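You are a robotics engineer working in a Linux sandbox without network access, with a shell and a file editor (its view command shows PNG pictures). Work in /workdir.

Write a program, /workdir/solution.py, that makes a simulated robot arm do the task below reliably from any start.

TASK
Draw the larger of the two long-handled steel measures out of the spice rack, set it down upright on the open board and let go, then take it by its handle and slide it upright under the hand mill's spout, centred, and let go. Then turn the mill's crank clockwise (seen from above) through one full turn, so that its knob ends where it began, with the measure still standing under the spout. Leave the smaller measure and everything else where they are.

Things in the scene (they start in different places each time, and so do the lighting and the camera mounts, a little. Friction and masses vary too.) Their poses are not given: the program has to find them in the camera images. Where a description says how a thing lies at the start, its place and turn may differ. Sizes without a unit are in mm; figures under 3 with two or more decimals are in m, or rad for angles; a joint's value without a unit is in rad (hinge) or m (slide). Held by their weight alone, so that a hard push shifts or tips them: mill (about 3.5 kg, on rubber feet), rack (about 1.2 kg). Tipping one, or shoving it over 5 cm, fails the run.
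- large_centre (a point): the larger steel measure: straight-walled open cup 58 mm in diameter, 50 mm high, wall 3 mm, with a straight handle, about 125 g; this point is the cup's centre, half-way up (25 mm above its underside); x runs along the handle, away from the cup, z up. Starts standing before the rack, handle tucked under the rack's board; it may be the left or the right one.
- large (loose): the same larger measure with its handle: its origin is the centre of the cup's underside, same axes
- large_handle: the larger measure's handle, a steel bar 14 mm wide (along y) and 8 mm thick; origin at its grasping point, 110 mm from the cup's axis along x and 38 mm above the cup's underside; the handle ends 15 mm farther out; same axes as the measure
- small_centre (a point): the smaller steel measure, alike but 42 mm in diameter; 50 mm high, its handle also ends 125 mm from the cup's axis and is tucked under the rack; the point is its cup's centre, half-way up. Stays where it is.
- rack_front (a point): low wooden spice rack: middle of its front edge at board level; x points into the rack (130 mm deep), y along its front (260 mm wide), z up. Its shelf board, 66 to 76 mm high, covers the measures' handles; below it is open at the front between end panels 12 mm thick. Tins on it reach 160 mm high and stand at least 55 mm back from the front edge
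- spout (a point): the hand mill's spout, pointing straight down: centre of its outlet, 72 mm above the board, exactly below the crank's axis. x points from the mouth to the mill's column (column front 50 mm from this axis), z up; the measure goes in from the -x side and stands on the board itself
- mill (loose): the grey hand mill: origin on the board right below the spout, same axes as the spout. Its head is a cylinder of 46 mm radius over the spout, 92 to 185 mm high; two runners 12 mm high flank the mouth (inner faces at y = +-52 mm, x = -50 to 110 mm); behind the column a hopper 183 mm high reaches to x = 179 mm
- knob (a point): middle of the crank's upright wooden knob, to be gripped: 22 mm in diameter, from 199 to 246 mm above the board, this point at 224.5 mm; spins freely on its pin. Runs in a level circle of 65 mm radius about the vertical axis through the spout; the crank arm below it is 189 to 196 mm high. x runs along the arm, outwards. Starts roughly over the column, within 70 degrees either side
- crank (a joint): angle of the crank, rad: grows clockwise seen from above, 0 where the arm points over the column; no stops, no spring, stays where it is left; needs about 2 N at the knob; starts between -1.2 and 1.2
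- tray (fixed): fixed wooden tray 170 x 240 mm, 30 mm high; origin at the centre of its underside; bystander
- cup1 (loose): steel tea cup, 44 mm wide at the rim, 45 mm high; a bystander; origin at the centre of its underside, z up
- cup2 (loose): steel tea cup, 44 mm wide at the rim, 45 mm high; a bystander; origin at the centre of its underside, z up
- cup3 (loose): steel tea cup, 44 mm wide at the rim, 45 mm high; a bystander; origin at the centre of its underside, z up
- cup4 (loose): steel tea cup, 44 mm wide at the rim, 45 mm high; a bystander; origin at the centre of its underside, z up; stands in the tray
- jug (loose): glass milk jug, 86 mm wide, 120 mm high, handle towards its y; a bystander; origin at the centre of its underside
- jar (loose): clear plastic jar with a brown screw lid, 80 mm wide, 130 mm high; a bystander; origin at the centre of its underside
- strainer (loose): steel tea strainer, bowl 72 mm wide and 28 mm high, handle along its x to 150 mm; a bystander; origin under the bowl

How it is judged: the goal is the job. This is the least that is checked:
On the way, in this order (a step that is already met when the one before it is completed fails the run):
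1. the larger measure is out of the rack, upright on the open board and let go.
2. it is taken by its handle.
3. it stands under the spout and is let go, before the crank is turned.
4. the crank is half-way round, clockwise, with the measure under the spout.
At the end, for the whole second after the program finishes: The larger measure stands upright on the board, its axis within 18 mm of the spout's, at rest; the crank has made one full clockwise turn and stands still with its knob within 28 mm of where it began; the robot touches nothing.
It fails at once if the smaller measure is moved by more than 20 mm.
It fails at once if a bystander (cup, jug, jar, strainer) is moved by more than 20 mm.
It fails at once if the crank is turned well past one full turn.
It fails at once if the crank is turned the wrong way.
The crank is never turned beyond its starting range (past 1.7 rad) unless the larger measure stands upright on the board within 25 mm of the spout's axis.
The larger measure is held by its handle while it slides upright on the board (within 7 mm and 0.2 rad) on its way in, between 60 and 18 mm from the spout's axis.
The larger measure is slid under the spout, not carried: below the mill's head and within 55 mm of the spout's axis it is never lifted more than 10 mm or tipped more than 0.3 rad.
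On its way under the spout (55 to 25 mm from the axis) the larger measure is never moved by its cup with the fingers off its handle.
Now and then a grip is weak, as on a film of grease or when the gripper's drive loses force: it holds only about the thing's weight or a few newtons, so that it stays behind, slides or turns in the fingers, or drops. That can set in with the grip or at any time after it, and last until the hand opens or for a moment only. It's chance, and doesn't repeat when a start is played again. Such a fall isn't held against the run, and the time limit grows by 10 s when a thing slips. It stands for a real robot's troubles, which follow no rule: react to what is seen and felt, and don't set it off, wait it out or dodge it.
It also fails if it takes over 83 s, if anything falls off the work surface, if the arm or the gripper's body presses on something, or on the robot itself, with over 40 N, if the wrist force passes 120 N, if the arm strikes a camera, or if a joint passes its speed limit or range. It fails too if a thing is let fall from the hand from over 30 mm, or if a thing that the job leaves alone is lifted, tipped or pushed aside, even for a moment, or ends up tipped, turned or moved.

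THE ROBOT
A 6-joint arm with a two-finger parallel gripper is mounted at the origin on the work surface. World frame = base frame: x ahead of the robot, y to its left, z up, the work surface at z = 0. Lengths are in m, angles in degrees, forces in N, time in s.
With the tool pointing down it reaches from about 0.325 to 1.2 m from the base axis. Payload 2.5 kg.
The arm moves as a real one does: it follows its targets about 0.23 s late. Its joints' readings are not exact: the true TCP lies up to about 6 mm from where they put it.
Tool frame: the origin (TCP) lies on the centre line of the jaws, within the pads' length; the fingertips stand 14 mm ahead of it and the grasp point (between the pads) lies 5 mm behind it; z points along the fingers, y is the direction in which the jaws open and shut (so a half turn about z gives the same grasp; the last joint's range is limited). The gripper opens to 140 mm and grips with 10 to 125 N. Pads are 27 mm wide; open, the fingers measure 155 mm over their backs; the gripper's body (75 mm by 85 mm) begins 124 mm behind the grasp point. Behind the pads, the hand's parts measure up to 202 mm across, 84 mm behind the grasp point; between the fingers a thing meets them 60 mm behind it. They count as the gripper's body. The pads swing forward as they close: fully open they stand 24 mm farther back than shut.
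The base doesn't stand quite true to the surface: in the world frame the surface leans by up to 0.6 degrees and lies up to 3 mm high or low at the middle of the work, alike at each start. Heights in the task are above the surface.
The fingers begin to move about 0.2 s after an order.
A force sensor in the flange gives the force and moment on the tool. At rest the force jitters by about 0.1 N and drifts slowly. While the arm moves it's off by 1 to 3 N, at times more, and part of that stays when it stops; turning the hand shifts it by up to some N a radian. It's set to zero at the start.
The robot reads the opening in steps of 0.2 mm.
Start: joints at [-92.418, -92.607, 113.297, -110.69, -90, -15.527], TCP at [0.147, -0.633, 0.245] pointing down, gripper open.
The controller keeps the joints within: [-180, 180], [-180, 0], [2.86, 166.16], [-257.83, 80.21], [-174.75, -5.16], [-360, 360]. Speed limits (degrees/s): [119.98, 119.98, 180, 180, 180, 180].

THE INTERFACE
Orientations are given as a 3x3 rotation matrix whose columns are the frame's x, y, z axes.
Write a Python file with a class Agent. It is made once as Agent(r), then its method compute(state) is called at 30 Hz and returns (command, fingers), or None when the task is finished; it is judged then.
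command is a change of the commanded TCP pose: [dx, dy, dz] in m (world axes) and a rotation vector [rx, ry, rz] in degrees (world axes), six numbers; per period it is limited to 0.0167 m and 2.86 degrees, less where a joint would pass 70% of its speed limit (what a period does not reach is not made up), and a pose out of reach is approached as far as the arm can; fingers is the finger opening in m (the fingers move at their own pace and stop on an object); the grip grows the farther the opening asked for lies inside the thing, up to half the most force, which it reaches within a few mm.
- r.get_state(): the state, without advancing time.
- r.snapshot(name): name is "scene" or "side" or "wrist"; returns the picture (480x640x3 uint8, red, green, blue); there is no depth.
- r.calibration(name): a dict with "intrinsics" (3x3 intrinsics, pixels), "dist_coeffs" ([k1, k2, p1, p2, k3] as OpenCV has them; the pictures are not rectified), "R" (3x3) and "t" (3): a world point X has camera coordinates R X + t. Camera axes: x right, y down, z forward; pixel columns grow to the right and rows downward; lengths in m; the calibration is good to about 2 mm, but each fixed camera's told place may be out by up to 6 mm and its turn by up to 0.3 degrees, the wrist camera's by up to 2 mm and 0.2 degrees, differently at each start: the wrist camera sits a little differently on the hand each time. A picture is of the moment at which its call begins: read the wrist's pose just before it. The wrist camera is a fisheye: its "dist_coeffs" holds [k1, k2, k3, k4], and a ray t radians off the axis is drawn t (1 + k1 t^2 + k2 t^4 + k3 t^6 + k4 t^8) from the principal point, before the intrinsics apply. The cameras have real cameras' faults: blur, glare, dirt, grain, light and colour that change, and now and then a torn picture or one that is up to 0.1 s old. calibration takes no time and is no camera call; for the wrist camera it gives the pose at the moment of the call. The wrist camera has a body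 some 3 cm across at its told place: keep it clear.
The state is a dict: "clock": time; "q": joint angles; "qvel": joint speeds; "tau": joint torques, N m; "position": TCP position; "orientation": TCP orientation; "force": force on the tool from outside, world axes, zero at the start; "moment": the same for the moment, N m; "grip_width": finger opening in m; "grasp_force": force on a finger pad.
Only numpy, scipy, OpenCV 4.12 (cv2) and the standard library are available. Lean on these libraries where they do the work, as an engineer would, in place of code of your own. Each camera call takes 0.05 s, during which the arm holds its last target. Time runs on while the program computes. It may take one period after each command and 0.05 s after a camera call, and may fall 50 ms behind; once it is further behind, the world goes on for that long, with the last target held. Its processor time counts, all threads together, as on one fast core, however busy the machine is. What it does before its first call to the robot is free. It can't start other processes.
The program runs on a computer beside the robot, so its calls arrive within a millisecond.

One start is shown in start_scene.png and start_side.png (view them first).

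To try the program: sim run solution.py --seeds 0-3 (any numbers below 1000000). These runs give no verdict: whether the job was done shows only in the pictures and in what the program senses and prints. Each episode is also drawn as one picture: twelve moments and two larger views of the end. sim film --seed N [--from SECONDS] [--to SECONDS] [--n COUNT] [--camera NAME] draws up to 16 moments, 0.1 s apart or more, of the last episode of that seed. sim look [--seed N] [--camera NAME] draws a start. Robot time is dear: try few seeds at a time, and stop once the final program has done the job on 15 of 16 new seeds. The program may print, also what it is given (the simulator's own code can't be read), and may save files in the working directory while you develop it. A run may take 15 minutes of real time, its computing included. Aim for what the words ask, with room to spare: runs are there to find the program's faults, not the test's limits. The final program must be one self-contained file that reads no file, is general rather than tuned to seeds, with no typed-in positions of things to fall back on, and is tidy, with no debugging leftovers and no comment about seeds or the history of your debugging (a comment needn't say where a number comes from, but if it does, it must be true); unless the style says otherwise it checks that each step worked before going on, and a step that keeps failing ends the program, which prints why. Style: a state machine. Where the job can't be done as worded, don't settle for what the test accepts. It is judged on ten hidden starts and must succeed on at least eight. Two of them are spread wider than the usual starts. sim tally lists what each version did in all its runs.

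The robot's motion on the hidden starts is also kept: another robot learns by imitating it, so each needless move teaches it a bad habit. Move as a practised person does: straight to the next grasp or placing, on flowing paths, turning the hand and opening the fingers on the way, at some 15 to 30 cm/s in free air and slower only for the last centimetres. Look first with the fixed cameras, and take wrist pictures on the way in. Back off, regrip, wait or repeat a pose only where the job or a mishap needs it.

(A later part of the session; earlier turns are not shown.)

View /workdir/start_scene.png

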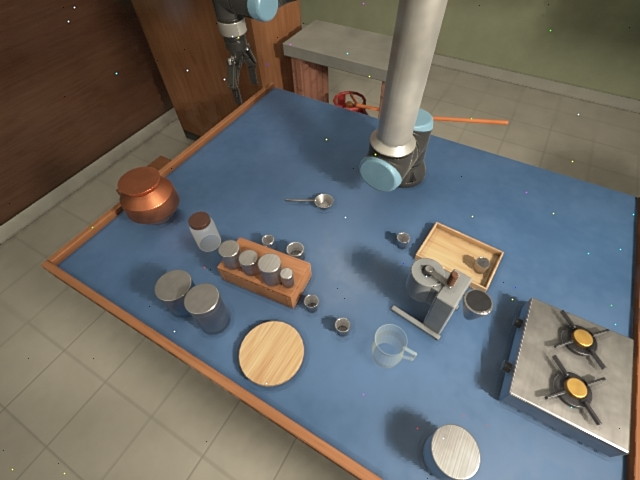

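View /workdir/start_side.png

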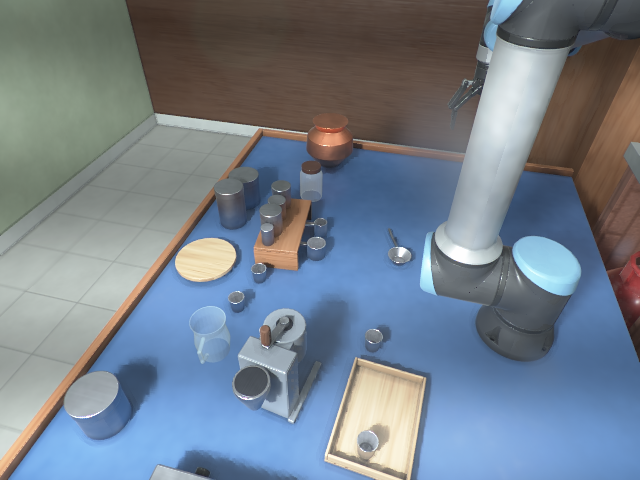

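```bash
cd /workdir; cat -n solution.py | sed -n 1,560p
```

```bash
cd /workdir; cat -n solution.py | sed -n '560,$p'
```

```text
     1	"""Draw the larger measure out of the rack, slide it under the mill's spout, turn the crank once.
     2	
     3	Things are found by matching outline models to the edges in the pictures: first in the two fixed
     4	cameras, then more exactly in the wrist camera. The hand always points down, so every pose, of the
     5	hand or of a thing, is (x, y, z, yaw). Agent is a state machine whose states are generators: each
     6	yields one command per period and returns the next state.
     7	"""
     8	import collections
     9	import itertools
    10	
    11	import cv2
    12	import numpy as np
    13	from scipy import ndimage
    14	from scipy.interpolate import BSpline
    15	from scipy.optimize import least_squares
    16	
    17	# Sizes of the things (m).
    18	CUP_RADIUS, SMALL_RADIUS, CUP_HEIGHT = 0.029, 0.021, 0.050
    19	HANDLE_WIDTH, HANDLE_GRASP, HANDLE_END = 0.014, 0.110, 0.125
    20	KNOB_WIDTH, CRANK_RADIUS = 0.022, 0.065
    21	
    22	# How they are handled (m).
    23	MEASURE_GRASP_HEIGHT, KNOB_GRASP_HEIGHT = 0.031, 0.229
    24	CUP_OPENING, HANDLE_OPENING, KNOB_OPENING = 0.080, 0.046, 0.052
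    25	SQUEEZE, KNOB_SQUEEZE = 0.006, 0.002
    26	CARRY_LIFT = 0.010          # low, so that a measure that slips stays upright
    27	HOVER = 0.003               # height from which it is lowered by feel
    28	SET_DOWN_DISTANCE = 0.140   # from the spout's axis
    29	MARGIN = 0.024              # clearance that paths try to keep
    30	
    31	# Motion.
    32	PERIOD = 1 / 30
    33	MAX_STEP, MAX_TURN = 0.016, np.radians(2.7)   # per period, so that no command is cut short
    34	MAX_WRIST_TURN = np.radians(4.0)
    35	ARM_LAG = 0.135                               # time constant with which the arm follows (s)
    36	TURN_LEVER = 0.2                              # path length that a radian of yaw counts for
    37	ACCELERATION = 0.55
    38	CREEP_SPEED = 0.010
    39	LOW = 0.1                                     # below this the fingers are among the things
    40	BUMP_FORCE, CRANK_FORCE = 14.0, 13.0          # most that is borne (N)
    41	CRANK_GIVE = 0.00023                          # m/s per N
    42	BOARD_SLOPE = 0.01                            # the board's measured rise along x, as the base stands
    43	MAX_TRIES = 5
    44	SEEN, FAINT = 0.42, 0.3                       # edge support at which a fit is believed
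    45	
    46	
    47	class Failure(Exception):
    48	    """The job cannot go on."""
    49	
    50	
    51	class Mishap(Exception):
    52	    """A move must be broken off."""
    53	
    54	
    55	class Bump(Mishap):
    56	    """The hand presses on something."""
    57	
    58	
    59	# ---------------------------------------------------------------- poses and curves
    60	
    61	def wrap(angle):
    62	    return (angle + np.pi) % (2 * np.pi) - np.pi
    63	
    64	
    65	def heading(yaw):
    66	    return np.array([np.cos(yaw), np.sin(yaw)])
    67	
    68	
    69	def compose(frame, pose):
    70	    """World pose(s) of what has the given pose(s) in the frame(s)."""
    71	    x, y, z, yaw = np.moveaxis(np.asarray(frame, float), -1, 0)
    72	    u, v, w, turn = np.moveaxis(np.asarray(pose, float), -1, 0)
    73	    c, s = np.cos(yaw), np.sin(yaw)
    74	    return np.stack([x + c * u - s * v, y + s * u + c * v, z + w, yaw + turn], -1)
    75	
    76	
    77	def relative(frame, pose):
    78	    """A world pose as seen from the frame."""
    79	    offset = compose([0, 0, 0, -frame[3]], np.asarray(pose, float) - frame * [1, 1, 1, 0])
    80	    return np.r_[offset[:3], wrap(offset[3])]
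    81	
    82	
    83	def raised(pose, dz):
    84	    return np.asarray(pose, float) + [0, 0, dz, 0]
    85	
    86	
    87	def spline(points, samples=200):
    88	    """Smooth curve from the first of the control points to the last."""
    89	    degree = min(3, len(points) - 1)
    90	    knots = np.r_[[0] * degree, np.linspace(0, 1, len(points) - degree + 1), [1] * degree]
    91	    return BSpline(knots, np.array(points, float), degree)(np.linspace(0, 1, samples))
    92	
    93	
    94	def arc_length(path):
    95	    steps = np.linalg.norm(np.diff(path, axis=0) * [1, 1, 1, TURN_LEVER], axis=1)
    96	    return np.r_[0, np.cumsum(steps + 1e-9)]
    97	
    98	
    99	def resample(path, along, lengths):
   100	    return np.column_stack([np.interp(lengths, along, column) for column in path.T])
   101	
   102	
   103	def timetable(path, speed, end_speed):
   104	    """Times, poses and velocities along a path, from rest to rest, slower over the last 2 cm."""
   105	    along = arc_length(path)
   106	    left = along[-1] - along
   107	    braking = 2 * ACCELERATION
   108	    limit = np.sqrt(np.min([np.full_like(along, speed ** 2), braking * along, braking * left,
   109	                            end_speed ** 2 + braking * np.maximum(left - 0.02, 0)], axis=0))
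   110	    reached = np.r_[0, np.cumsum(2 * np.diff(along) / (limit[1:] + limit[:-1]))]
   111	    times = np.arange(0, reached[-1] + 0.25, 0.01)
   112	    progress = ndimage.gaussian_filter1d(np.interp(times - 0.12, reached, along), 6, truncate=2)
   113	    poses = resample(path, along, progress)
   114	    return times, poses, np.gradient(poses, times, axis=0)
   115	
   116	
   117	# ---------------------------------------------------------------- solids and clearance
   118	# A solid is an upright rounded box: (x, y, yaw, half length, half width, radius, bottom, top).
   119	# A moving part is an upright cylinder: (x, y, radius, bottom, top).
   120	
   121	def box(x0, x1, y0, y1, z0, z1):
   122	    return [(x0 + x1) / 2, (y0 + y1) / 2, 0, (x1 - x0) / 2, (y1 - y0) / 2, 0, z0, z1]
   123	
   124	
   125	def drum(radius, z0, z1, x=0.0):
   126	    return [x, 0, 0, 0, 0, radius, z0, z1]
   127	
   128	
   129	RACK_SOLIDS = [box(0, 0.13, -0.13, 0.13, 0.066, 0.076), box(0.055, 0.13, -0.13, 0.13, 0.076, 0.16),
   130	               box(0, 0.13, 0.118, 0.13, 0, 0.076), box(0, 0.13, -0.13, -0.118, 0, 0.076)]
   131	MILL_SOLIDS = [drum(0.046, 0.092, 0.185), box(0.05, 0.105, -0.055, 0.055, 0, 0.186),
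   132	               drum(0.037, 0.12, 0.186, 0.142), box(-0.05, 0.11, 0.052, 0.066, 0, 0.012),
   133	               box(-0.05, 0.11, -0.066, -0.052, 0, 0.012)]
   134	SMALL_SOLIDS = [drum(SMALL_RADIUS, 0, CUP_HEIGHT), box(0, HANDLE_END, -0.012, 0.012, 0.034, 0.042)]
   135	STRAINER_SOLIDS = [drum(0.036, 0, 0.03), box(0, 0.15, -0.008, 0.008, 0, 0.035)]
   136	MEASURE_PARTS = np.array([[0, 0, CUP_RADIUS, 0, CUP_HEIGHT]]
   137	                         + [[x, 0, 0.008, 0.034, 0.042] for x in np.linspace(0.045, 0.119, 5)])
   138	
   139	
   140	def placed(solids, pose):
   141	    solids = np.array(solids, float)
   142	    solids[:, :3] = compose(pose, np.insert(solids[:, :3], 2, 0, axis=1))[:, [0, 1, 3]]
   143	    return solids
   144	
   145	
   146	def hand_parts(opening):
   147	    """Pads, finger links, knuckles, body and wrist camera, about the TCP."""
   148	    half = opening / 2
   149	    side = [[-0.007, half + 0.003, 0.007, -0.014, 0.06], [0.007, half + 0.003, 0.007, -0.014, 0.06],
   150	            [0, half + 0.014, 0.019, 0.055, 0.15], [0, 0.048, 0.02, 0.13, 0.2]]
   151	    return np.vstack([side, np.array(side) * [1, -1, 1, 1, 1],
   152	                      [0, 0, 0.043, 0.125, 0.3], [0.071, -0.008, 0.02, 0.19, 0.24]])
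   153	
   154	
   155	def plan_distance(xy, solids):
   156	    """Signed distance, seen from above, from each point to each solid."""
   157	    dx, dy = xy[..., 0] - solids[:, 0], xy[..., 1] - solids[:, 1]
   158	    c, s = np.cos(solids[:, 2]), np.sin(solids[:, 2])
   159	    return corner_distance(np.abs(c * dx + s * dy) - solids[:, 3],
   160	                           np.abs(c * dy - s * dx) - solids[:, 4]) - solids[:, 5]
   161	
   162	
   163	def corner_distance(a, b):
   164	    return np.sqrt(np.maximum(a, 0) ** 2 + np.maximum(b, 0) ** 2) + np.minimum(np.maximum(a, b), 0)
   165	
   166	
   167	def clearance(parts, poses, solids):
   168	    """Distance from each part, at each pose, to the nearest solid."""
   169	    at = compose(np.atleast_2d(poses)[:, None], np.c_[parts[:, :2], np.zeros((len(parts), 2))])
   170	    across = plan_distance(at[:, :, None], solids) - parts[:, 2:3]
   171	    z = at[..., 2:3]
   172	    upright = np.maximum(solids[:, 6] - z - parts[:, 4:5], z + parts[:, 3:4] - solids[:, 7])
   173	    return corner_distance(across, upright).min(-1)
   174	
   175	
   176	# ---------------------------------------------------------------- outline models
   177	# An outline is a list of edge samples: (point, tangent, sideways offset for a silhouette).
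   178	
   179	def circle(radius, z, n, x=0.0, start=0.0, span=2 * np.pi):
   180	    angle = start + (np.arange(n) + 0.5) * span / n
   181	    c, s = np.cos(angle), np.sin(angle)
   182	    return np.c_[x + radius * c, radius * s, np.full(n, z), -s, c, np.zeros((n, 2))]
   183	
   184	
   185	def line(p, q, n, aside=0.0):
   186	    p, step = np.array(p, float), np.subtract(q, p)
   187	    return np.c_[p + (np.arange(n)[:, None] + 0.5) / n * step,
   188	                 np.tile(step / np.linalg.norm(step), (n, 1)), np.full(n, aside)]
   189	
   190	
   191	def bar(x0, x1, half_width, z, n):
   192	    return np.vstack([line((x0, y, z), (x1, y, z), n) for y in (-half_width, half_width)])
   193	
   194	
   195	def across(x, half_width, z, n):
   196	    return line((x, -half_width, z), (x, half_width, z), n)
   197	
   198	
   199	MILL = np.vstack([circle(0.046, 0.185, 40, start=0.6, span=2 * np.pi - 1.2),     # head
   200	                  circle(0.019, 0.186, 12, start=1.5, span=3.3),                 # bearing
   201	                  circle(0.0105, 0.1995, 12), circle(0.031, 0.1865, 24, 0.142),  # axle, hopper's lid
   202	                  bar(0.053, 0.103, 0.053, 0.186, 8), across(0.053, 0.053, 0.186, 14),
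   203	                  across(0.103, 0.053, 0.186, 14),                               # column
   204	                  bar(-0.05, -0.01, 0.052, 0.012, 4), bar(-0.05, -0.01, 0.065, 0.012, 4)])
   205	CRANK = np.vstack([circle(0.0105, 0.2455, 14, CRANK_RADIUS), bar(0.015, 0.055, 0.0085, 0.196, 8)]
   206	                  + [line((CRANK_RADIUS, 0, 0.203), (CRANK_RADIUS, 0, 0.24), 9, side)
   207	                     for side in (-KNOB_WIDTH / 2, KNOB_WIDTH / 2)])
   208	HELD_KNOB = np.vstack([circle(0.0105, 0.2455, 14, start=np.pi - 1, span=2),      # far side of its top,
   209	                       circle(0.0105, 0.2, 10, start=-1, span=2)])               # near side of its foot
   210	RACK = np.vstack([across(0, 0.13, 0.076, 40), bar(0, 0.13, 0.13, 0.076, 14)])
   211	MEASURE = np.vstack([circle(CUP_RADIUS, CUP_HEIGHT, 28), circle(CUP_RADIUS - 0.003, CUP_HEIGHT, 28),
   212	                     bar(0.032, 0.124, HANDLE_WIDTH / 2, 0.042, 26),
   213	                     across(HANDLE_END, 0.006, 0.042, 12)])
   214	STRAINER_HANDLE = bar(0.045, 0.145, 0.004, 0.028, 16)
   215	
   216	
   217	# ---------------------------------------------------------------- vision
   218	
   219	def edge_field(image):
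   220	    """Edge strength against local contrast, as a vector at twice the gradient's angle."""
   221	    gx = cv2.Sobel(image, cv2.CV_32F, 1, 0, scale=1 / 8)
   222	    gy = cv2.Sobel(image, cv2.CV_32F, 0, 1, scale=1 / 8)
   223	    xx, yy, xy = (cv2.transform(v, np.ones((1, 3))) for v in (gx * gx, gy * gy, gx * gy))
   224	    size = np.sqrt(xx + yy) + 1e-3
   225	    norm = size * (cv2.GaussianBlur(size, (0, 0), 2.5) + 1.5 * np.median(size[::8, ::8]) + 1.0)
   226	    return cv2.GaussianBlur(cv2.merge([(xx - yy) / norm, 2 * xy / norm]), (0, 0), 0.6)
   227	
   228	
   229	class View:
   230	    """A picture with its calibration; a wrist picture also has the robot's state."""
   231	
   232	    def __init__(self, image, calibration, state=None):
   233	        self.image, self.calibration, self.state = image.astype(np.float32), calibration, state
   234	        self.eye = -calibration["R"].T @ calibration["t"]
   235	        self.field = edge_field(self.image)
   236	
   237	    def project(self, points):
   238	        cal = self.calibration
   239	        rays, k = points @ cal["R"].T + cal["t"], cal["dist_coeffs"]
   240	        if len(k) == 4:
   241	            off_axis = np.hypot(rays[..., 0], rays[..., 1]) + 1e-9
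   242	            angle = np.arctan2(off_axis, rays[..., 2])
   243	            flat = rays[..., :2] * (angle * np.polyval([*k[::-1], 1], angle ** 2) / off_axis)[..., None]
   244	        else:
   245	            flat = rays[..., :2] / rays[..., 2:]
   246	            if np.any(k):
   247	                flat = cv2.projectPoints(rays.reshape(-1, 3), np.zeros(3), np.zeros(3), np.eye(3),
   248	                                         k)[0].reshape(flat.shape)
   249	        return flat * np.diag(cal["intrinsics"])[:2] + cal["intrinsics"][:2, 2]
   250	
   251	    def visible(self, points, solids=None):
   252	        """Which points are in the picture and hidden neither by the solids nor by the gripper."""
   253	        pixels = self.project(points)
   254	        seen = ((pixels > 3) & (pixels < np.array(self.image.shape[1::-1]) - 4)).all(1)
   255	        if solids is not None:
   256	            rays = (self.eye - points)[:, None]
   257	            for share in (0, 0.33, 0.67, 1):
   258	                rise = solids[:, 6] + share * (solids[:, 7] - solids[:, 6]) - points[:, 2:]
   259	                crossing = points[:, None] + (rise / rays[..., 2])[..., None] * rays
   260	                seen &= ~((plan_distance(crossing, solids) < 0.002) & (rise > 0.01)).any(1)
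   261	        if self.state is not None:
   262	            axes, tcp = self.state["orientation"], self.state["position"]
   263	            half = self.state["grip_width"] / 2
   264	            eye, rays = (self.eye - tcp) @ axes, (points - self.eye) @ axes
   265	            for face in (-0.014, 0.0, 0.014):
   266	                share = (face - eye[0]) / (rays[:, 0] + 1e-9)
   267	                y, z = np.abs(eye[1] + share * rays[:, 1]), eye[2] + share * rays[:, 2]
   268	                inner = np.interp(z, [-0.13, -0.09], [min(0.015, half - 0.002), half - 0.002])
   269	                outer = np.interp(z, [-0.14, -0.055, -0.03], [0.075, half + 0.034, half + 0.01])
   270	                finger = (z < 0.016) & (y < outer) & ((y > inner) | (z < -0.125))
   271	                seen &= ~(finger & (share > 0) & (share < 1))
   272	        return seen
   273	
   274	    def scores(self, outline, pose, moves, solids=None):
   275	        """Mean edge support of the outline for each small move away from the pose."""
   276	        points = compose(pose, np.c_[outline[:, :3], np.zeros(len(outline))])[:, :3]
   277	        tangents = compose([0, 0, 0, pose[3]], outline[:, 3:])[:, :3]
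   278	        side = np.cross(tangents, points - self.eye)
   279	        points += outline[:, 6:] * side / (np.linalg.norm(side, axis=1, keepdims=True) + 1e-9)
< truncated lines 280-291 >
... -1) @ expected / len(points)
   292	
   293	
   294	def lattice(step, n):
   295	    return np.array(list(itertools.product(*[np.arange(-n, n + 1) * s if s else [0.0] for s in step])))
   296	
   297	
   298	def fit(views, outline, pose, reach, solids=None, n=4):
   299	    """Best pose, and its support, within the reach (x, y, z, yaw) of the given one."""
   300	    pose, step = np.array(pose, float), np.array(reach) / n
   301	    moves = lattice(step, n)
   302	    for _ in range(8):
   303	        support = np.mean([view.scores(outline, pose, moves, solids) for view in views], axis=0)
   304	        pose += moves[support.argmax()]
   305	        step *= 0.65
   306	        moves = lattice(step, 1)
   307	    return pose, float(support.max())
   308	
   309	
   310	def sweep(views, outline, pose, turn, reach=0.0, solids=None, step=0.003):
   311	    """Coarse search up to a turn either way and over a square of positions: best pose and its support."""
   312	    moves = lattice([step, step, 0, 0], round(reach / step)) + lattice([0, 0, 0, 0.04], 2)[:, None]
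   313	    moves = moves.reshape(-1, 4)
   314	    starts = pose + lattice([0, 0, 0, 0.2], round(turn / 0.2))
   315	    support = np.array([np.mean([view.scores(outline, start, moves, solids) for view in views], axis=0)
   316	                        for start in starts])
   317	    start, move = np.unravel_index(support.argmax(), support.shape)
   318	    return starts[start] + moves[move], float(support.max())
   319	
   320	
   321	def find_rings(views, radius, z, count, solids=None):
   322	    """Level circles anywhere in the arm's work area: (pose, support), best first.
   323	
   324	    The views must agree, but one from which the solids hide the place has no say.
   325	    """
   326	    cell = 0.0025
   327	    grid = np.stack(np.broadcast_arrays(np.arange(0.2, 1.0, cell), np.arange(-0.7, 0.7, cell)[:, None], z), -1)
   328	    offsets = np.arange(-22, 23) * cell
   329	    ring = np.exp(-0.5 * ((np.hypot(offsets[:, None], offsets) - radius) / 0.0015) ** 2)
   330	    kernel = ring / ring.sum() * np.exp(2j * np.arctan2(offsets[:, None], offsets))
   331	    maps = []
   332	    for view in views:
   333	        field = edge_field(cv2.remap(view.image, view.project(grid).astype(np.float32), None,
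   334	                                     cv2.INTER_LINEAR, borderMode=cv2.BORDER_REPLICATE))
   335	        match = cv2.filter2D(field[..., 0], -1, kernel.real) + cv2.filter2D(field[..., 1], -1, kernel.imag)
   336	        maps.append(cv2.GaussianBlur(cv2.dilate(match, np.ones((3, 3))), (0, 0), 1))
   337	    maps = np.maximum(maps, 0.05)
   338	    total = np.sqrt(maps).sum(0)
   339	    rows, columns = np.nonzero(total == cv2.dilate(total, np.ones((13, 13))))
   340	    found = []
   341	    for k in np.argsort(-total[rows, columns])[:40]:
   342	        centre, votes = grid[rows[k], columns[k]], maps[:, rows[k], columns[k]]
   343	        rim = centre + circle(radius, 0, 12)[:, :3]
   344	        votes = votes[[view.visible(rim, solids).mean() > 0.6 for view in views]]
   345	        if len(votes) and (solids is None or plan_distance(centre, solids).min() > 0.8 * radius):
   346	            doubt = 0.7 ** (len(views) - len(votes))
   347	            found.append((np.r_[centre[:2], 0, 0], doubt * float(np.prod(votes) ** (1 / len(votes)))))
   348	    return sorted(found, key=lambda ring: -ring[1])[:count]
   349	
   350	
   351	def find_mill(views):
   352	    """The mill, from its head and its hopper's lid."""
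   353	    fits = []
   354	    for (head, _), (lid, _) in itertools.product(find_rings(views, 0.046, 0.185, 5),
   355	                                                 find_rings(views, 0.031, 0.1865, 5)):
   356	        dx, dy = (lid - head)[:2]
   357	        if abs(np.hypot(dx, dy) - 0.142) < 0.012:
   358	            start = head + [0, 0, 0, np.arctan2(dy, dx)]
   359	            poses, supports = zip(*[fit([view], MILL, start, (0.012, 0.012, 0, 0.08), n=6) for view in views])
   360	            fits.append((np.mean(poses, axis=0), np.mean(supports)))
   361	    return max(fits, key=lambda found: found[1], default=(None, 0.0))
   362	
   363	
   364	def find_rack(views):
   365	    """A large and a small rim side by side before a shelf: (rack, large, small), support."""
   366	    fits = []
   367	    for (large, a), (small, b) in itertools.product(find_rings(views, 0.0275, CUP_HEIGHT, 8),
   368	                                                    find_rings(views, 0.0195, CUP_HEIGHT, 14)):
   369	        dx, dy = (large - small)[:2]
   370	        if not 0.07 < np.hypot(dx, dy) < 0.17:
   371	            continue
   372	        middle, yaw = (large + small) / 2, np.arctan2(dx, -dy)
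   373	        if heading(yaw) @ middle[:2] < 0:      # the rack opens towards the robot
   374	            yaw = wrap(yaw + np.pi)
   375	        start = compose(middle + [0, 0, 0, yaw], [0.048, 0, 0, 0])
   376	        rack, support = sweep(views, RACK, start, 0.4, 0.036, step=0.004)
   377	        fits.append(((rack, large, small), (a * b * max(support, 0) ** 2) ** 0.25))
   378	    if not fits:
   379	        return None, 0.0
   380	    (rack, large, small), support = max(fits, key=lambda found: found[1])
   381	    rack = np.mean([fit([view], RACK, rack, (0.006, 0.006, 0, 0.04))[0] for view in views], axis=0)
   382	    large[3] = small[3] = rack[3]
   383	    return (rack, large, small), support
   384	
   385	
   386	def find_strainer(views, known):
   387	    """The strainer's solids, if it is seen, given the solids of other things."""
   388	    fits = []
   389	    for bowl, rim in find_rings(views, 0.035, 0.028, 3, known):
   390	        if rim > 0.5:
   391	            pose, handle = sweep(views, STRAINER_HANDLE, bowl, np.pi, 0.003, known)
   392	            fits.append((placed(STRAINER_SOLIDS, pose), 3 * rim + handle))
   393	    return max(fits, key=lambda found: found[1])[0] if fits else np.empty((0, 8))
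   394	
   395	
   396	def find_bystanders(views, known):
   397	    """Solids of the strainer, tea cups, jar and jug, given the solids of the other things."""
   398	    solids = find_strainer(views, known)
   399	    for rim, z, count, radius in ((0.0205, 0.045, 4, 0.023), (0.035, 0.13, 2, 0.041), (0.041, 0.12, 1, 0.055)):
   400	        for pose, support in find_rings(views, rim, z, count, np.vstack([known, solids])):
   401	            if support > 0.35:
   402	                solids = np.vstack([solids, placed([drum(radius, 0, z)], pose)])
   403	    return solids
   404	
   405	
   406	# ---------------------------------------------------------------- planning
   407	
   408	def cup_grasp(turn):
   409	    """The hand's pose on the cup, in the measure's frame, with the camera away from the handle."""
   410	    return np.array([0, 0, MEASURE_GRASP_HEIGHT, np.pi + turn])
   411	
   412	
   413	HANDLE_HOLD = np.array([HANDLE_GRASP, 0, MEASURE_GRASP_HEIGHT, np.pi])
   414	
   415	
   416	def choose_cup_grasp(measure, solids):
   417	    """Jaws square to the handle, or turned as little as keeps the open hand clear.
   418	
   419	    A positive turn is preferred: it leaves the last joint more room.
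   420	    """
   421	    turns = np.radians(np.arange(-45, 46, 5))
   422	    poses = compose(measure, [cup_grasp(turn) for turn in turns])
   423	    room = clearance(hand_parts(CUP_OPENING), poses, solids).min(1)
   424	    return cup_grasp(turns[np.argmax(np.minimum(room, 0.016) - 0.003 * np.abs(turns) - 0.002 * (turns < 0))])
   425	
   426	
   427	def slide_path(measure, mill, samples=200):
   428	    """The measure's way to the spout, passing between the runners along the mill's axis."""
   429	    at = relative(mill, measure)
   430	    return compose(mill, spline([at, at * [0.55, 0.15, 1, 1], at * [0, 0, 1, 1]], samples))
   431	
   432	
   433	def slide_gaps(measure, mill, solids):
   434	    """Clearances while the hand goes from cup to handle and slides the measure in."""
   435	    slide = slide_path(measure, mill, 6)
   436	    return np.r_[clearance(hand_parts(CUP_OPENING), compose(measure, cup_grasp(0) + [0.05, 0, 0, 0]), solids).ravel(),
   437	                 clearance(hand_parts(HANDLE_OPENING), compose(slide, HANDLE_HOLD), solids).ravel(),
   438	                 clearance(MEASURE_PARTS, slide, solids).ravel()]
   439	
   440	
   441	def ready_to_slide(measure, mill, solids):
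   442	    """Whether the measure stands on the open board before the mill, with a clear way in."""
   443	    x, y, _, yaw = relative(mill, measure)
   444	    return (-0.22 < x < -0.09 and abs(y) < 0.06 and abs(yaw) > np.pi - 0.8
   445	            and slide_gaps(measure, mill, solids).min() > 0.004)
   446	
   447	
   448	def choose_place(mill, grasp, solids):
   449	    """Where to set the measure down: straight before the mill, or as near to that as leaves room."""
   450	    options = lattice([0.015, 0.02, 0, 0.15], 4)
   451	    options = options[(options[:, 0] >= 0) & (options[:, 0] < 0.035) & (np.abs(options[:, 1]) < 0.045)]
   452	    places = compose(mill, options + [-SET_DOWN_DISTANCE, 0, 0, np.pi]) * [1, 1, 0, 1]
   453	    handle_reach = np.linalg.norm(compose(places, HANDLE_HOLD)[:, :2], axis=1)
   454	    costs = np.linalg.norm(options * [1, 1, 0, 0.05], axis=1) + 0.1 * handle_reach
   455	    everything, best = np.vstack([solids, placed(MILL_SOLIDS, mill)]), (-np.inf, None)
   456	    for place in places[np.argsort(costs)]:
   457	        room = min(slide_gaps(place, mill, solids).min(),
   458	                   clearance(hand_parts(CUP_OPENING), compose(place, grasp), everything).min())
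   459	        best = max(best, (room, place), key=lambda option: option[0])
   460	        if room > 0.75 * MARGIN:
   461	            break
   462	    return best[1]
   463	
   464	
   465	def plan_carry(measure, grasp, rack, mill, solids):
   466	    """The measure's path out of the rack to a free place before the mill, and its least clearance.
   467	
   468	    The place also leaves room for taking the handle and for the slide. The path stays just above
   469	    the board, and rises over things only when there is no way round them.
   470	    """
   471	    everything = np.vstack([solids, placed(MILL_SOLIDS, mill)])
   472	    holding, opened = hand_parts(2 * CUP_RADIUS), hand_parts(CUP_OPENING)
   473	    goal = choose_place(mill, grasp, solids)
   474	    goal[2:] = CARRY_LIFT, measure[3] + wrap(goal[3] - measure[3])
   475	    start = np.r_[measure[:2], CARRY_LIFT, measure[3]]
   476	    tip = relative(rack, compose(measure, [HANDLE_END, 0, 0, 0]))
   477	    draw = max(tip[0] + MARGIN, 0) if abs(tip[1]) < 0.13 else 0
   478	    out = start - draw * np.r_[heading(rack[3]), 0, 0]
   479	    guess = np.vstack([start, (start + out) / 2, np.linspace(out, goal, 6)])
   480	    basis = spline(np.eye(len(guess)), 40)
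   481	    scale = np.array([1, 1, 1, 0.1])
   482	
   483	    def gaps(points):
   484	        path, end = basis @ points, points[-1] * [1, 1, 0, 1]
   485	        along = arc_length(path)
   486	        path = resample(path, along, np.linspace(0, along[-1], len(path)))
   487	        return np.r_[clearance(MEASURE_PARTS, path[1:], everything).ravel(),
   488	                     clearance(holding, compose(path[1:], grasp), everything).ravel(),
   489	                     clearance(opened, compose(end, grasp), everything).ravel(), slide_gaps(end, mill, solids)]
   490	
   491	    def optimise(first, free):
   492	        def unpack(values):
   493	            points = first.copy()
   494	            points[free] = values
   495	            return points
   496	
   497	        def cost(values):
   498	            points = unpack(values)
   499	            miss = relative(goal, points[-1])
   500	            return np.r_[4 * np.maximum(MARGIN - gaps(points), 0), (np.diff(points, 2, axis=0) * scale).ravel(),
   501	                         0.6 * (np.diff(points, axis=0) * scale).ravel(), miss * [4, 3, 0, 0.15],
   502	                         0.5 * (points[:, 2] - CARRY_LIFT), 10 * np.minimum(points[:, 2] - CARRY_LIFT, 0)]
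   503	
   504	        points = unpack(least_squares(cost, first[free], x_scale=np.resize(1 / scale, first.shape)[free],
   505	                                      max_nfev=16, ftol=1e-3).x)
   506	        return points, gaps(points).min()
   507	
   508	    free = np.ones(guess.shape, bool)
   509	    free[0] = free[:, 2] = False
   510	    points, room = optimise(guess, free)
   511	    if room < 0.010:
   512	        free[2:-1, 2] = True
   513	        guess[3:-1, 2] = CUP_HEIGHT + MARGIN
   514	        points, room = max((points, room), optimise(guess, free), key=lambda plan: plan[1])
   515	    path = spline(points)
   516	    along = arc_length(path)
   517	    path[:, 2] -= CARRY_LIFT * np.exp(-along / 0.012) + (CARRY_LIFT - HOVER) * np.exp((along - along[-1]) / 0.02)
   518	    return path, room
   519	
   520	
   521	# ---------------------------------------------------------------- the robot
   522	
   523	class Arm:
   524	    """Moves and senses. The moving methods are generators that yield one command per period."""
   525	
   526	    def __init__(self, robot):
   527	        self.robot = robot
   528	        state = robot.get_state()
   529	        axes = state["orientation"]
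   530	        self.commanded = np.r_[state["position"], np.arctan2(axes[1, 0], axes[0, 0])]
   531	        self.opening = state["grip_width"]
   532	        self.floor = -np.inf        # the hand is not sent lower than this
   533	        self.forces = collections.deque([state["force"]], maxlen=4)
   534	        self.pad_forces = collections.deque([0.0], maxlen=2)
   535	
   536	    def read(self, key):
   537	        return self.robot.get_state()[key]
   538	
   539	    def pose(self, state=None):
   540	        """The hand's measured pose; its yaw counts whole turns as the commanded one does."""
   541	        state = state or self.robot.get_state()
   542	        yaw = np.arctan2(state["orientation"][1, 0], state["orientation"][0, 0])
   543	        return np.r_[state["position"], self.commanded[3] + wrap(yaw - self.commanded[3])]
   544	
   545	    def force(self):
   546	        return np.mean(self.forces, axis=0)
   547	
   548	    def holds(self, width):
   549	        return abs(self.read("grip_width") - width) < 0.004 and max(self.pad_forces) > 0.1
   550	
   551	    def wrist_view(self):
   552	        state, calibration = self.robot.get_state(), self.robot.calibration("wrist")
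   553	        return View(self.robot.snapshot("wrist"), calibration, state)
   554	
   555	    def fixed_views(self):
   556	        return [View(np.mean([self.robot.snapshot(name) for _ in range(2)], axis=0), self.robot.calibration(name))
   557	                for name in ("scene", "side")]
   558	
   559	    def step(self, target):
   560	        change = np.r_[target[:2], max(target[2], self.floor), target[3]] - self.commanded
```

```text
   560	        change = np.r_[target[:2], max(target[2], self.floor), target[3]] - self.commanded
   561	        shift, turn = np.linalg.norm(change[:3]), abs(change[3])
   562	        base_turn = shift / (0.9 * np.hypot(*self.commanded[:2]))       # the last joint makes up for it
   563	        change /= max(1, shift / MAX_STEP, turn / MAX_TURN, (turn + base_turn) / MAX_WRIST_TURN)
   564	        self.commanded = self.commanded + change
   565	        yield np.r_[change[:3], 0, 0, np.degrees(change[3])], self.opening
   566	        self.forces.append(self.read("force"))
   567	        self.pad_forces.append(self.read("grasp_force"))
   568	
   569	    def hold(self, seconds, target=None):
   570	        target = self.commanded if target is None else target
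   571	        until = self.read("clock") + seconds
   572	        while self.read("clock") < until:
   573	            yield from self.step(target)
   574	
   575	    def follow(self, path, speed, end_speed=0.06, look=None, feel=None, offset=None, interval=0.2):
   576	        """Move along the path, leading it by the arm's lag.
   577	
   578	        look() is called at intervals and feel() every period; either may raise a Mishap, and the
   579	        arm then stops. offset() gives a correction to the path, which is blended in.
   580	        """
   581	        times, poses, velocities = timetable(path, speed, end_speed)
   582	        rest, shift = self.force(), np.zeros(4)
   583	        now = last_look = self.read("clock")
   584	        elapsed, k = 0.0, 0
   585	        try:
   586	            while elapsed < times[-1]:
   587	                if look and now - last_look > interval:
   588	                    last_look = now
   589	                    look()
   590	                passed, now = self.read("clock") - now, self.read("clock")
   591	                elapsed += np.clip(passed, PERIOD, 0.1)
   592	                k = min(np.searchsorted(times, elapsed), len(times) - 1)
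   593	                if offset:
   594	                    shift += 0.3 * (offset() - shift)
   595	                yield from self.step(poses[k] + ARM_LAG * velocities[k] + shift)
   596	                if feel:
   597	                    feel()
   598	                if np.linalg.norm(self.force() - rest) > BUMP_FORCE:
   599	                    raise Bump("the hand met something")
   600	                rest += 0.1 * (self.force() - rest)     # the sensor's zero wanders as the hand turns
   601	        except Mishap as mishap:
   602	            yield from self.hold(0.3, self.pose() if isinstance(mishap, Bump) else poses[k] + shift)
   603	            raise
   604	
   605	    def move(self, *points, speed=0.2, **options):
   606	        yield from self.follow(spline([self.commanded, *points]), speed, **options)
   607	
   608	    def lift(self, height):
   609	        try:
   610	            yield from self.move(raised(self.commanded, height), end_speed=0.2)
   611	        except Bump as bump:
   612	            raise Failure(f"rising, {bump}")
   613	
   614	    def lower_to_contact(self, lowest):
   615	        """Creep down until what the hand holds meets the board."""
   616	        rest = self.force()[2]
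   617	        while self.commanded[2] > lowest:
   618	            yield from self.step(raised(self.commanded, -CREEP_SPEED * PERIOD))
   619	            if self.forces[-1][2] - rest > 2.5:
   620	                touching = np.r_[self.commanded[:2], self.pose()[2], self.commanded[3]]
   621	                yield from self.step(raised(touching, 0.003))     # cancels the descent still under way
   622	                yield from self.step(touching)
   623	                return
   624	
   625	    def grip(self, width, squeeze):
   626	        """Close the fingers; True if they stop on a thing of that width."""
   627	        self.opening = width - squeeze
   628	        until = self.read("clock") + 1.0
   629	        before = np.inf
   630	        while self.read("clock") < until:
   631	            yield from self.step(self.commanded)
   632	            if abs(self.read("grip_width") - before) < 0.0003 and self.holds(width):
   633	                return True
   634	            before = self.read("grip_width")
   635	        return False
   636	
   637	    def release(self, opening):
   638	        self.opening = opening
   639	        until = self.read("clock") + 2.0
   640	        while self.read("grip_width") < opening - 0.006:
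   641	            if self.read("clock") > until:
   642	                raise Failure("the fingers do not open")
   643	            yield from self.step(self.commanded)
   644	
   645	
   646	class SlipWatch:
   647	    """Watches a gripped thing, by feel and in wrist pictures, and raises a Mishap if it slips."""
   648	
   649	    def __init__(self, arm, width, outline, pose, max_shift, max_turn=0.0, solids=None):
   650	        self.arm, self.width, self.outline, self.solids = arm, width, outline, solids
   651	        self.max_shift, self.max_turn = max_shift, max_turn
   652	        self.start = self.in_hand = relative(arm.pose(), pose)
   653	        self.support = 0.0      # the best with which it has been seen
   654	        self.strikes = 0
   655	
   656	    def feel(self):
   657	        if not self.arm.holds(self.width):
   658	            raise Mishap("it slipped from the fingers")
   659	
   660	    def look(self):
   661	        view = self.arm.wrist_view()
   662	        hand = self.arm.pose(view.state)
   663	        reach = (1.5 * self.max_shift, 1.5 * self.max_shift, 0, 1.5 * self.max_turn)
   664	        pose, support = fit([view], self.outline, compose(hand, self.in_hand), reach, self.solids)
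   665	        if support > SEEN:
   666	            self.in_hand = relative(hand, pose)
   667	        moved = self.in_hand - self.start
   668	        slipped = (support < FAINT * self.support or np.hypot(*moved[:2]) > self.max_shift
   669	                   or abs(wrap(moved[3])) > self.max_turn + 1e-3)
   670	        self.support = max(self.support, min(support, 1.0))
   671	        self.strikes = self.strikes + 1 if slipped else 0
   672	        if self.strikes == 2:       # one picture alone may be torn
   673	            raise Mishap("it shifted in the fingers")
   674	
   675	
   676	class Agent:
   677	    def __init__(self, robot):
   678	        self.arm = Arm(robot)
   679	        self.mill = self.rack = self.measure = None
   680	        self.solids = None          # all that must not be touched, but for the mill
   681	        self.grasp = None           # the hand's pose on the cup, in the measure's frame
   682	        self.crank = None           # world yaw of the crank's arm, counting whole turns
   683	        self.crank_goal = None
   684	        self.sideways_error = 0.0   # of the wrist camera, along the jaws
   685	        self.set_down = False
   686	        self.setbacks = collections.Counter()
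   687	        self.machine = self.run()
   688	
   689	    def compute(self, state):
   690	        return next(self.machine, None)
   691	
   692	    def run(self):
   693	        state = self.survey
   694	        try:
   695	            while state:
   696	                state = yield from state()
   697	            print(f"done: the measure stands {1000 * self.miss():.0f} mm from the spout's axis, and the crank "
   698	                  f"has turned {360 + np.degrees(self.crank_goal - self.crank):.0f} degrees")
   699	        except Failure as failure:
   700	            print(f"giving up in {state.__name__}: {failure}")
   701	
   702	    def setback(self, step, reason):
   703	        """Count a failed attempt at a step; too many end the program."""
   704	        self.setbacks[step] += 1
   705	        print(f"{self.arm.read('clock'):.1f} s, {step}: {reason}")
   706	        if self.setbacks[step] >= MAX_TRIES:
   707	            raise Failure(f"{step} failed {MAX_TRIES} times; the last time, {reason}")
   708	
   709	    # ------------------------------------------------------------ looking and aiming
   710	
   711	    def all_solids(self):
   712	        return np.vstack([self.solids, placed(MILL_SOLIDS, self.mill)])
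   713	
   714	    def occluders(self):
   715	        return np.vstack([placed(RACK_SOLIDS, self.rack), placed(MILL_SOLIDS, self.mill)])
   716	
   717	    def known_solids(self):
   718	        return np.vstack([self.all_solids(), placed([drum(CUP_RADIUS, 0, CUP_HEIGHT)], self.measure)])
   719	
   720	    def see_measure(self, view, reach=0.0, lag=0.0):
   721	        """The measure's pose near where it is thought to be, or None.
   722	
   723	        A reach widens the search all round, a lag only backwards along the handle.
   724	        """
   725	        starts = compose(self.measure, np.outer(np.arange(0, lag + 1e-6, 0.012), [1, 0, 0, 0]))
   726	        if reach:
   727	            starts = [sweep([view], MEASURE, self.measure, 0.6, reach, self.occluders())[0]]
   728	        pose, support = max((fit([view], MEASURE, start, (0.01, 0.01, 0, 0.16), self.occluders(), n=5)
   729	                             for start in starts), key=lambda found: found[1])
   730	        return pose if support > SEEN else None
   731	
   732	    def see_mill(self, view):
   733	        """The mill's pose in this picture, or None."""
   734	        pose, support = fit([view], MILL, self.mill, (0.01, 0.01, 0.008, 0.04), placed(MILL_SOLIDS, self.mill), n=3)
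   735	        return pose if support > FAINT else None     # glare often wipes out its pale edges
   736	
   737	    def see_crank(self, view, mill, turn):
   738	        """The crank's yaw in this picture, or None."""
   739	        start, _ = sweep([view], CRANK, np.r_[mill[:3], self.crank], turn)
   740	        pose, support = fit([view], CRANK, start, (0, 0, 0, 0.04))
   741	        return pose[3] if support > FAINT else None
   742	
   743	    def update_measure(self, **search):
   744	        """Look at the measure with the arm at rest; True if it is seen."""
   745	        for _ in range(3):
   746	            pose = self.see_measure(self.arm.wrist_view(), **search)
   747	            if pose is not None:
   748	                self.measure = pose
   749	                return True
   750	        return False
   751	
   752	    def update_mill(self):
   753	        """Look at the mill with the arm at rest. If it is not seen, the last estimate stands."""
   754	        poses = [pose for pose in (self.see_mill(self.arm.wrist_view()) for _ in range(2)) if pose is not None]
   755	        if poses:
   756	            self.mill = np.mean(poses, axis=0)
   757	            self.measure[2] = self.mill[2]
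   758	
   759	    def update_crank(self):
   760	        """Look for the crank, with the arm at rest, until two pictures agree; True if they do."""
   761	        angles = []
   762	        for _ in range(4):
   763	            view = self.arm.wrist_view()
   764	            mill = self.see_mill(view)
   765	            angle = None if mill is None else self.see_crank(view, mill, 2.4)
   766	            if angle is not None:
   767	                if angles and abs(angle - angles[-1]) < 0.04:
   768	                    self.mill, self.crank = mill, (angle + angles[-1]) / 2
   769	                    return True
   770	                angles.append(angle)
   771	        return False
   772	
   773	    def hand_at(self, grasp):
   774	        """The hand's pose for a grasp on the measure, by the shorter turn."""
   775	        pose = compose(self.measure, grasp)
   776	        pose[3] = self.arm.commanded[3] + wrap(pose[3] - self.arm.commanded[3])
   777	        return pose
   778	
   779	    def miss(self):
   780	        return np.linalg.norm(self.measure[:2] - self.mill[:2])
   781	
   782	    def grasp_turn(self):
   783	        """How far the jaws are from square to the handle."""
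   784	        return wrap(self.arm.commanded[3] - self.measure[3] - np.pi)
   785	
   786	    def plan_route(self):
   787	        """The hand's path for carrying the measure, from the cup grasp where it is now."""
   788	        hand = self.arm.commanded
   789	        path, room = plan_carry(hand - self.grasp, self.grasp, self.rack, self.mill, self.solids)
   790	        if room < 0:
   791	            raise Failure("there is no clear way from the rack to the mill")
   792	        return path - path[0] + hand
   793	
   794	    def knob_grasp(self):
   795	        knob = self.mill[:2] + CRANK_RADIUS * heading(self.crank)
   796	        pose = np.r_[knob, self.mill[2] + KNOB_GRASP_HEIGHT, self.arm.commanded[3]]
   797	        return compose(pose, [0, -self.sideways_error, 0, 0])
   798	
   799	    # ------------------------------------------------------------ states
   800	
   801	    def survey(self):
   802	        """Find everything with the fixed cameras."""
   803	        views = self.arm.fixed_views()
   804	        (self.mill, mill_support), (found, rack_support) = find_mill(views), find_rack(views)
   805	        if min(mill_support, rack_support) < SEEN:
   806	            self.setback("the survey", "the mill or the rack with its measures is not seen")
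   807	            yield from self.arm.hold(0.2)
   808	            return self.survey
   809	        self.rack, self.measure, small = found
   810	        self.crank = sweep(views, CRANK, self.mill, 1.2, 0.003)[0][3]
   811	        self.solids = np.vstack([placed(RACK_SOLIDS, self.rack), placed(SMALL_SOLIDS, small)])
   812	        self.solids = np.vstack([self.solids, find_bystanders(views, self.known_solids())])
   813	        return self.reach_cup
   814	
   815	    def reach_cup(self):
   816	        """Bring the open fingers down round the cup, correcting the aim with wrist pictures."""
   817	        arm, expected, sightings = self.arm, self.measure, []
   818	        first_visit = self.grasp is None
   819	        start = arm.commanded
   820	        if start[2] < LOW:      # the cup is still between the fingers: keep the hand's turn
   821	            self.grasp = cup_grasp(np.clip(self.grasp_turn(), -0.3, 0.8))
   822	        else:
   823	            self.grasp = choose_cup_grasp(expected, self.all_solids())
   824	        goal = self.hand_at(self.grasp)
   825	        arm.opening = CUP_OPENING
   826	
   827	        def look():
   828	            hand = arm.pose()
   829	            if np.linalg.norm(hand[:2] - goal[:2]) > 0.05 or hand[2] < goal[2] + 0.035:
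   830	                return
   831	            pose = self.see_measure(arm.wrist_view())
   832	            if pose is not None:
   833	                sightings.append(pose)
   834	                self.measure = np.median(sightings[-3:], axis=0)
   835	            elif not sightings and hand[2] < goal[2] + 0.09:
   836	                raise Mishap("the cup is not where it was seen")
   837	
   838	        try:
   839	            if start[2] < LOW:
   840	                yield from arm.move(goal, speed=0.1)
   841	            else:
   842	                over = np.r_[goal[:2], min(start[2], 0.21), goal[3]]
   843	                halfway = np.r_[(start[:3] + over[:3]) / 2, start[3] + 0.7 * (goal[3] - start[3])]
   844	                yield from arm.move(halfway, over, (over + goal) / 2, goal, speed=0.27, look=look, interval=0.1,
   845	                                    offset=lambda: self.measure - expected)
   846	        except Mishap as mishap:
   847	            self.setback("drawing out", mishap)
   848	            return self.search_measure
   849	        if first_visit:     # the fixed cameras' error is much the same for all things
   850	            error = (self.measure - expected) * [1, 1, 0, 0]
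   851	            self.solids[:, :2] += error[:2]
   852	            self.rack, self.mill = self.rack + error, self.mill + error
   853	        return self.draw_out
   854	
   855	    def draw_out(self):
   856	        """Grip the cup, draw the measure out, swing it before the mill and set it down."""
   857	        arm = self.arm
   858	        arm.opening = 2 * CUP_RADIUS - SQUEEZE
   859	        yield from arm.step(arm.commanded)
   860	        if not self.setbacks["drawing out"]:    # the strainer lies in the way out: take a closer look
   861	            others = np.vstack([self.occluders(), placed([drum(0.07, 0, 0.01)], self.measure)])
   862	            self.solids = np.vstack([self.solids, find_strainer([arm.wrist_view()], others)])
   863	        route = self.plan_route()
   864	        if not (yield from arm.grip(2 * CUP_RADIUS, SQUEEZE)):
   865	            self.setback("drawing out", "the fingers did not close on the cup")
   866	            return self.regain_measure
   867	        self.update_measure()
   868	        if abs(cup_grasp(self.grasp_turn())[3] - self.grasp[3]) > 0.1:      # the closing jaws turned it
   869	            self.grasp = cup_grasp(self.grasp_turn())
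   870	            route = self.plan_route()
   871	        watch = SlipWatch(arm, 2 * CUP_RADIUS, MEASURE, self.measure, 0.006, 0.1, self.occluders())
   872	        self.sideways_error = np.clip(watch.start[1], -0.003, 0.003)      # the jaws have centred the cup
   873	        rest = arm.force()[2]
   874	
   875	        def feel():
   876	            watch.feel()
   877	            if arm.force()[2] - rest > 5:       # it has sunk in the fingers and stands on the board
   878	                arm.floor = max(arm.floor, arm.pose()[2] + 0.0005)
   879	
   880	        mishap = None
   881	        try:
   882	            yield from arm.follow(route, 0.22, look=watch.look, feel=feel, interval=0.13)
   883	        except Mishap as caught:
   884	            mishap = caught
   885	        arm.floor = -np.inf
   886	        if arm.holds(2 * CUP_RADIUS):
   887	            yield from arm.lower_to_contact(route[0, 2] - 0.006)
   888	        self.measure = compose(arm.pose(), watch.in_hand) * [1, 1, 0, 1]
   889	        if mishap:
   890	            self.setback("drawing out", mishap)
   891	            return self.regain_measure
   892	        return self.let_go_of_cup
   893	
   894	    def let_go_of_cup(self):
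   895	        """Open the fingers, take a close look at the mill, and check how the measure stands."""
   896	        arm = self.arm
   897	        arm.opening = CUP_OPENING
   898	        yield from arm.hold(0.2)
   899	        self.update_mill()
   900	        yield from arm.release(CUP_OPENING)
   901	        if not self.update_measure() or abs(cup_grasp(self.grasp_turn())[3] - self.grasp[3]) > 0.25:
   902	            self.setback("drawing out", "the measure does not stand as it was put down")
   903	            return self.regain_measure
   904	        if not ready_to_slide(self.measure, self.mill, self.solids):
   905	            self.setback("drawing out", "the measure has no clear way to the spout")
   906	            return self.reach_cup
   907	        self.set_down = True
   908	        return self.reach_handle
   909	
   910	    def regain_measure(self):
   911	        """After a mishap: let go, and take the measure again at once if it is still between the fingers."""
   912	        arm = self.arm
   913	        yield from arm.release(HANDLE_OPENING if self.set_down else CUP_OPENING)
   914	        yield from arm.hold(0.1)
   915	        seen = self.update_measure(lag=0.06) if self.set_down else self.update_measure(reach=0.03)
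   916	        if seen:
   917	            away = relative(arm.commanded, self.hand_at(HANDLE_HOLD if self.set_down else self.grasp))
   918	            if abs(away[0]) < 0.08 and abs(away[1]) < 0.009:
   919	                return self.reach_handle if self.set_down else self.reach_cup
   920	        return self.search_measure
   921	
   922	    def search_measure(self):
   923	        """Rise clear and look for the measure all round."""
   924	        arm = self.arm
   925	        if arm.commanded[2] < 0.17:
   926	            yield from arm.lift(0.18 - arm.commanded[2])
   927	        yield from arm.hold(0.15)
   928	        view, fits = arm.wrist_view(), []
   929	        rims = [rim for views in ([view], arm.fixed_views()) for rim, _ in find_rings(views, 0.0275, CUP_HEIGHT, 3)]
   930	        for rim in [*rims, self.measure]:
   931	            if np.linalg.norm(rim[:2] - self.measure[:2]) < 0.2:
   932	                start, _ = sweep([view], MEASURE, np.r_[rim[:2], self.measure[2:]], np.pi, 0.009, self.occluders())
   933	                fits.append(fit([view], MEASURE, start, (0.004, 0.004, 0, 0.04), self.occluders()))
   934	        pose, support = max(fits, key=lambda found: found[1])
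   935	        if support < SEEN:
   936	            self.setback("finding the measure", "it is not seen standing upright")
   937	            return self.search_measure
   938	        self.measure = pose
   939	        return self.reach_handle if self.set_down else self.reach_cup
   940	
   941	    def reach_handle(self):
   942	        """Run the open fingers along the measure to its handle, or come down on it from above."""
   943	        arm = self.arm
   944	        goal, start = self.hand_at(HANDLE_HOLD), arm.commanded
   945	
   946	        def narrow():
   947	            if np.linalg.norm(arm.pose()[:2] - self.measure[:2]) > CUP_RADIUS:
   948	                arm.opening = HANDLE_OPENING
   949	
   950	        via = []
   951	        if start[2] > LOW:
   952	            via = [np.r_[goal[:2], start[2], goal[3]], raised(goal, 0.07)]
   953	        elif abs(goal[3] - start[3]) > 0.15:    # square the jaws before leaving the cup
   954	            via = [np.r_[start[:3], goal[3]]] * 2
   955	        try:
   956	            yield from arm.move(*via, goal, feel=narrow, end_speed=0.1)
   957	        except Mishap as mishap:
   958	            self.setback("sliding in", mishap)
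   959	            return self.search_measure
   960	        return self.slide_in
   961	
   962	    def slide_in(self):
   963	        """Grip the handle and slide the measure along the board to the spout."""
   964	        arm = self.arm
   965	        if not ((yield from arm.grip(HANDLE_WIDTH, SQUEEZE)) and self.update_measure()):
   966	            self.setback("sliding in", "the fingers did not close on the handle")
   967	            return self.regain_measure
   968	        watch = SlipWatch(arm, HANDLE_WIDTH, MEASURE, self.measure, 0.006, 0.06, self.occluders())
   969	
   970	        def look():     # until the mill's head hides the cup
   971	            if np.linalg.norm(arm.pose()[:2] - self.mill[:2]) > HANDLE_GRASP + 0.035:
   972	                watch.look()
   973	
   974	        path, mishap = slide_path(self.measure, self.mill), None
   975	        try:
   976	            yield from arm.follow(path - path[0] + arm.commanded, 0.14, look=look, feel=watch.feel, interval=0.13)
   977	        except Mishap as caught:
   978	            mishap = caught
   979	        self.measure = compose(arm.commanded, watch.in_hand)
   980	        if mishap:
   981	            self.setback("sliding in", mishap)
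   982	            return self.regain_measure
   983	        return self.let_go_of_handle
   984	
   985	    def let_go_of_handle(self):
   986	        """Open the fingers and check, by its handle, that the measure stands centred under the spout."""
   987	        arm = self.arm
   988	        arm.opening = KNOB_OPENING
   989	        yield from arm.hold(0.12)
   990	        self.update_mill()
   991	        yield from arm.release(KNOB_OPENING)
   992	        if not self.update_measure(lag=0.036):
   993	            self.setback("sliding in", "the measure is not seen under the spout")
   994	            return self.regain_measure
   995	        if self.miss() > 0.009:
   996	            self.setback("sliding in", f"the measure stands {1000 * self.miss():.0f} mm from the spout's axis")
   997	            return self.reach_handle
   998	        return self.reach_knob
   999	
  1000	    def reach_knob(self):
  1001	        """Rise past the mill's head and come down on the knob, correcting the aim with wrist pictures."""
  1002	        arm, mills, angles = self.arm, [], []
  1003	        goal, start = self.knob_grasp(), arm.commanded
  1004	        top = raised(goal, 0.06)
  1005	        side = np.r_[start[:2], top[2], start[3]]
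  1006	
  1007	        def look():
  1008	            if arm.pose()[2] < 0.07:
  1009	                return
  1010	            view = arm.wrist_view()
  1011	            mill = self.see_mill(view)
  1012	            angle = None if mill is None else self.see_crank(view, mill, 0.2 if angles else 1.0)
  1013	            if angle is not None:
  1014	                mills.append(mill)
  1015	                angles.append(angle)
  1016	                self.mill, self.crank = np.median(mills[-5:], axis=0), np.median(angles)
  1017	
  1018	        try:
  1019	            if start[2] < LOW:
  1020	                yield from arm.move((start + side) / 2, raised(side, -0.02), raised((side + top) / 2, 0.01), top, goal,
  1021	                                    speed=0.27, look=look, offset=lambda: self.knob_grasp() - goal)
  1022	                if len(angles) < 3:
  1023	                    return self.let_go_of_knob
  1024	            elif abs(relative(start, goal)[1]) < 0.012:
  1025	                yield from arm.move(goal, speed=0.1)
  1026	            else:
  1027	                yield from arm.move(side, side, top, top, goal)
  1028	        except Mishap as mishap:
  1029	            self.setback("cranking", mishap)
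  1030	            yield from arm.lift(0.05)
  1031	            return self.let_go_of_knob
  1032	        return self.turn_crank
  1033	
  1034	    def turn_crank(self):
  1035	        """Grip the knob and lead it round clockwise, giving way to radial and vertical force."""
  1036	        arm = self.arm
  1037	        if self.crank_goal is None:
  1038	            self.crank_goal = self.crank - 2 * np.pi
  1039	        rest = arm.force()
  1040	        if not (yield from arm.grip(KNOB_WIDTH, KNOB_SQUEEZE)):
  1041	            self.setback("cranking", "the fingers did not close on the knob")
  1042	            return self.let_go_of_knob
  1043	        knob, _ = fit([arm.wrist_view()], HELD_KNOB, raised(arm.pose(), -KNOB_GRASP_HEIGHT), (0.004, 0.004, 0, 0))
  1044	        watch = SlipWatch(arm, KNOB_WIDTH, HELD_KNOB, knob, 0.005)
  1045	        start = self.crank
  1046	        centre = arm.commanded[:2] - CRANK_RADIUS * heading(start)
  1047	        route = np.tile(arm.commanded, (400, 1))
  1048	        route[:, :2] = centre + CRANK_RADIUS * heading(np.linspace(start, self.crank_goal, len(route))).T
  1049	        route[:, 2] += BOARD_SLOPE * (route[:, 0] - route[0, 0])
  1050	        give, rate = np.zeros(4), np.zeros(4)      # of the circle: its centre's x, y and z, and its radius
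  1051	
  1052	        def feel():
  1053	            dx, dy = arm.pose()[:2] - centre - give[:2]
  1054	            self.crank += wrap(np.arctan2(dy, dx) - self.crank)
  1055	            push, outward = arm.forces[-1] - rest, heading(self.crank)
  1056	            radial = push[:2] @ outward
  1057	            rate[:] = CRANK_GIVE * np.r_[radial * outward, 0.7 * push[2], radial]
  1058	            give[:] += rate * PERIOD
  1059	            watch.feel()
  1060	            if start - self.crank > 0.4 and np.linalg.norm((arm.force() - rest)[:2]) > CRANK_FORCE:
  1061	                arm.opening = KNOB_OPENING
  1062	                raise Bump("the crank binds")
  1063	
  1064	        def offset():
  1065	            ahead, outward = give + ARM_LAG * rate, (arm.commanded[:2] - centre) / CRANK_RADIUS
  1066	            return np.r_[ahead[:2] + ahead[3] * outward, ahead[2], 0]
  1067	
  1068	        try:
  1069	            yield from arm.follow(route, 0.11, look=watch.look, feel=feel, offset=offset)
  1070	        except Mishap as mishap:
  1071	            self.setback("cranking", mishap)
  1072	        return self.let_go_of_knob
  1073	
  1074	    def let_go_of_knob(self):
  1075	        """With the fingers open, see where the crank stands."""
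  1076	        arm = self.arm
  1077	        yield from arm.release(KNOB_OPENING)
  1078	        if not self.update_crank():
  1079	            self.setback("finding the crank", "it is not seen")
  1080	            if arm.commanded[2] < KNOB_GRASP_HEIGHT + 0.04:
  1081	                yield from arm.lift(0.06)
  1082	            return self.let_go_of_knob
  1083	        if self.crank_goal is None:
  1084	            return self.reach_knob
  1085	        left = self.crank - self.crank_goal
  1086	        if left < -0.3:
  1087	            raise Failure(f"the crank went {np.degrees(-left):.0f} degrees past the full turn")
  1088	        if left > 0.1:
  1089	            self.setback("finishing the turn", f"{np.degrees(left):.0f} degrees are left")
  1090	            return self.reach_knob
  1091	        return self.withdraw
  1092	
  1093	    def withdraw(self):
  1094	        yield from self.arm.lift(0.05)
```

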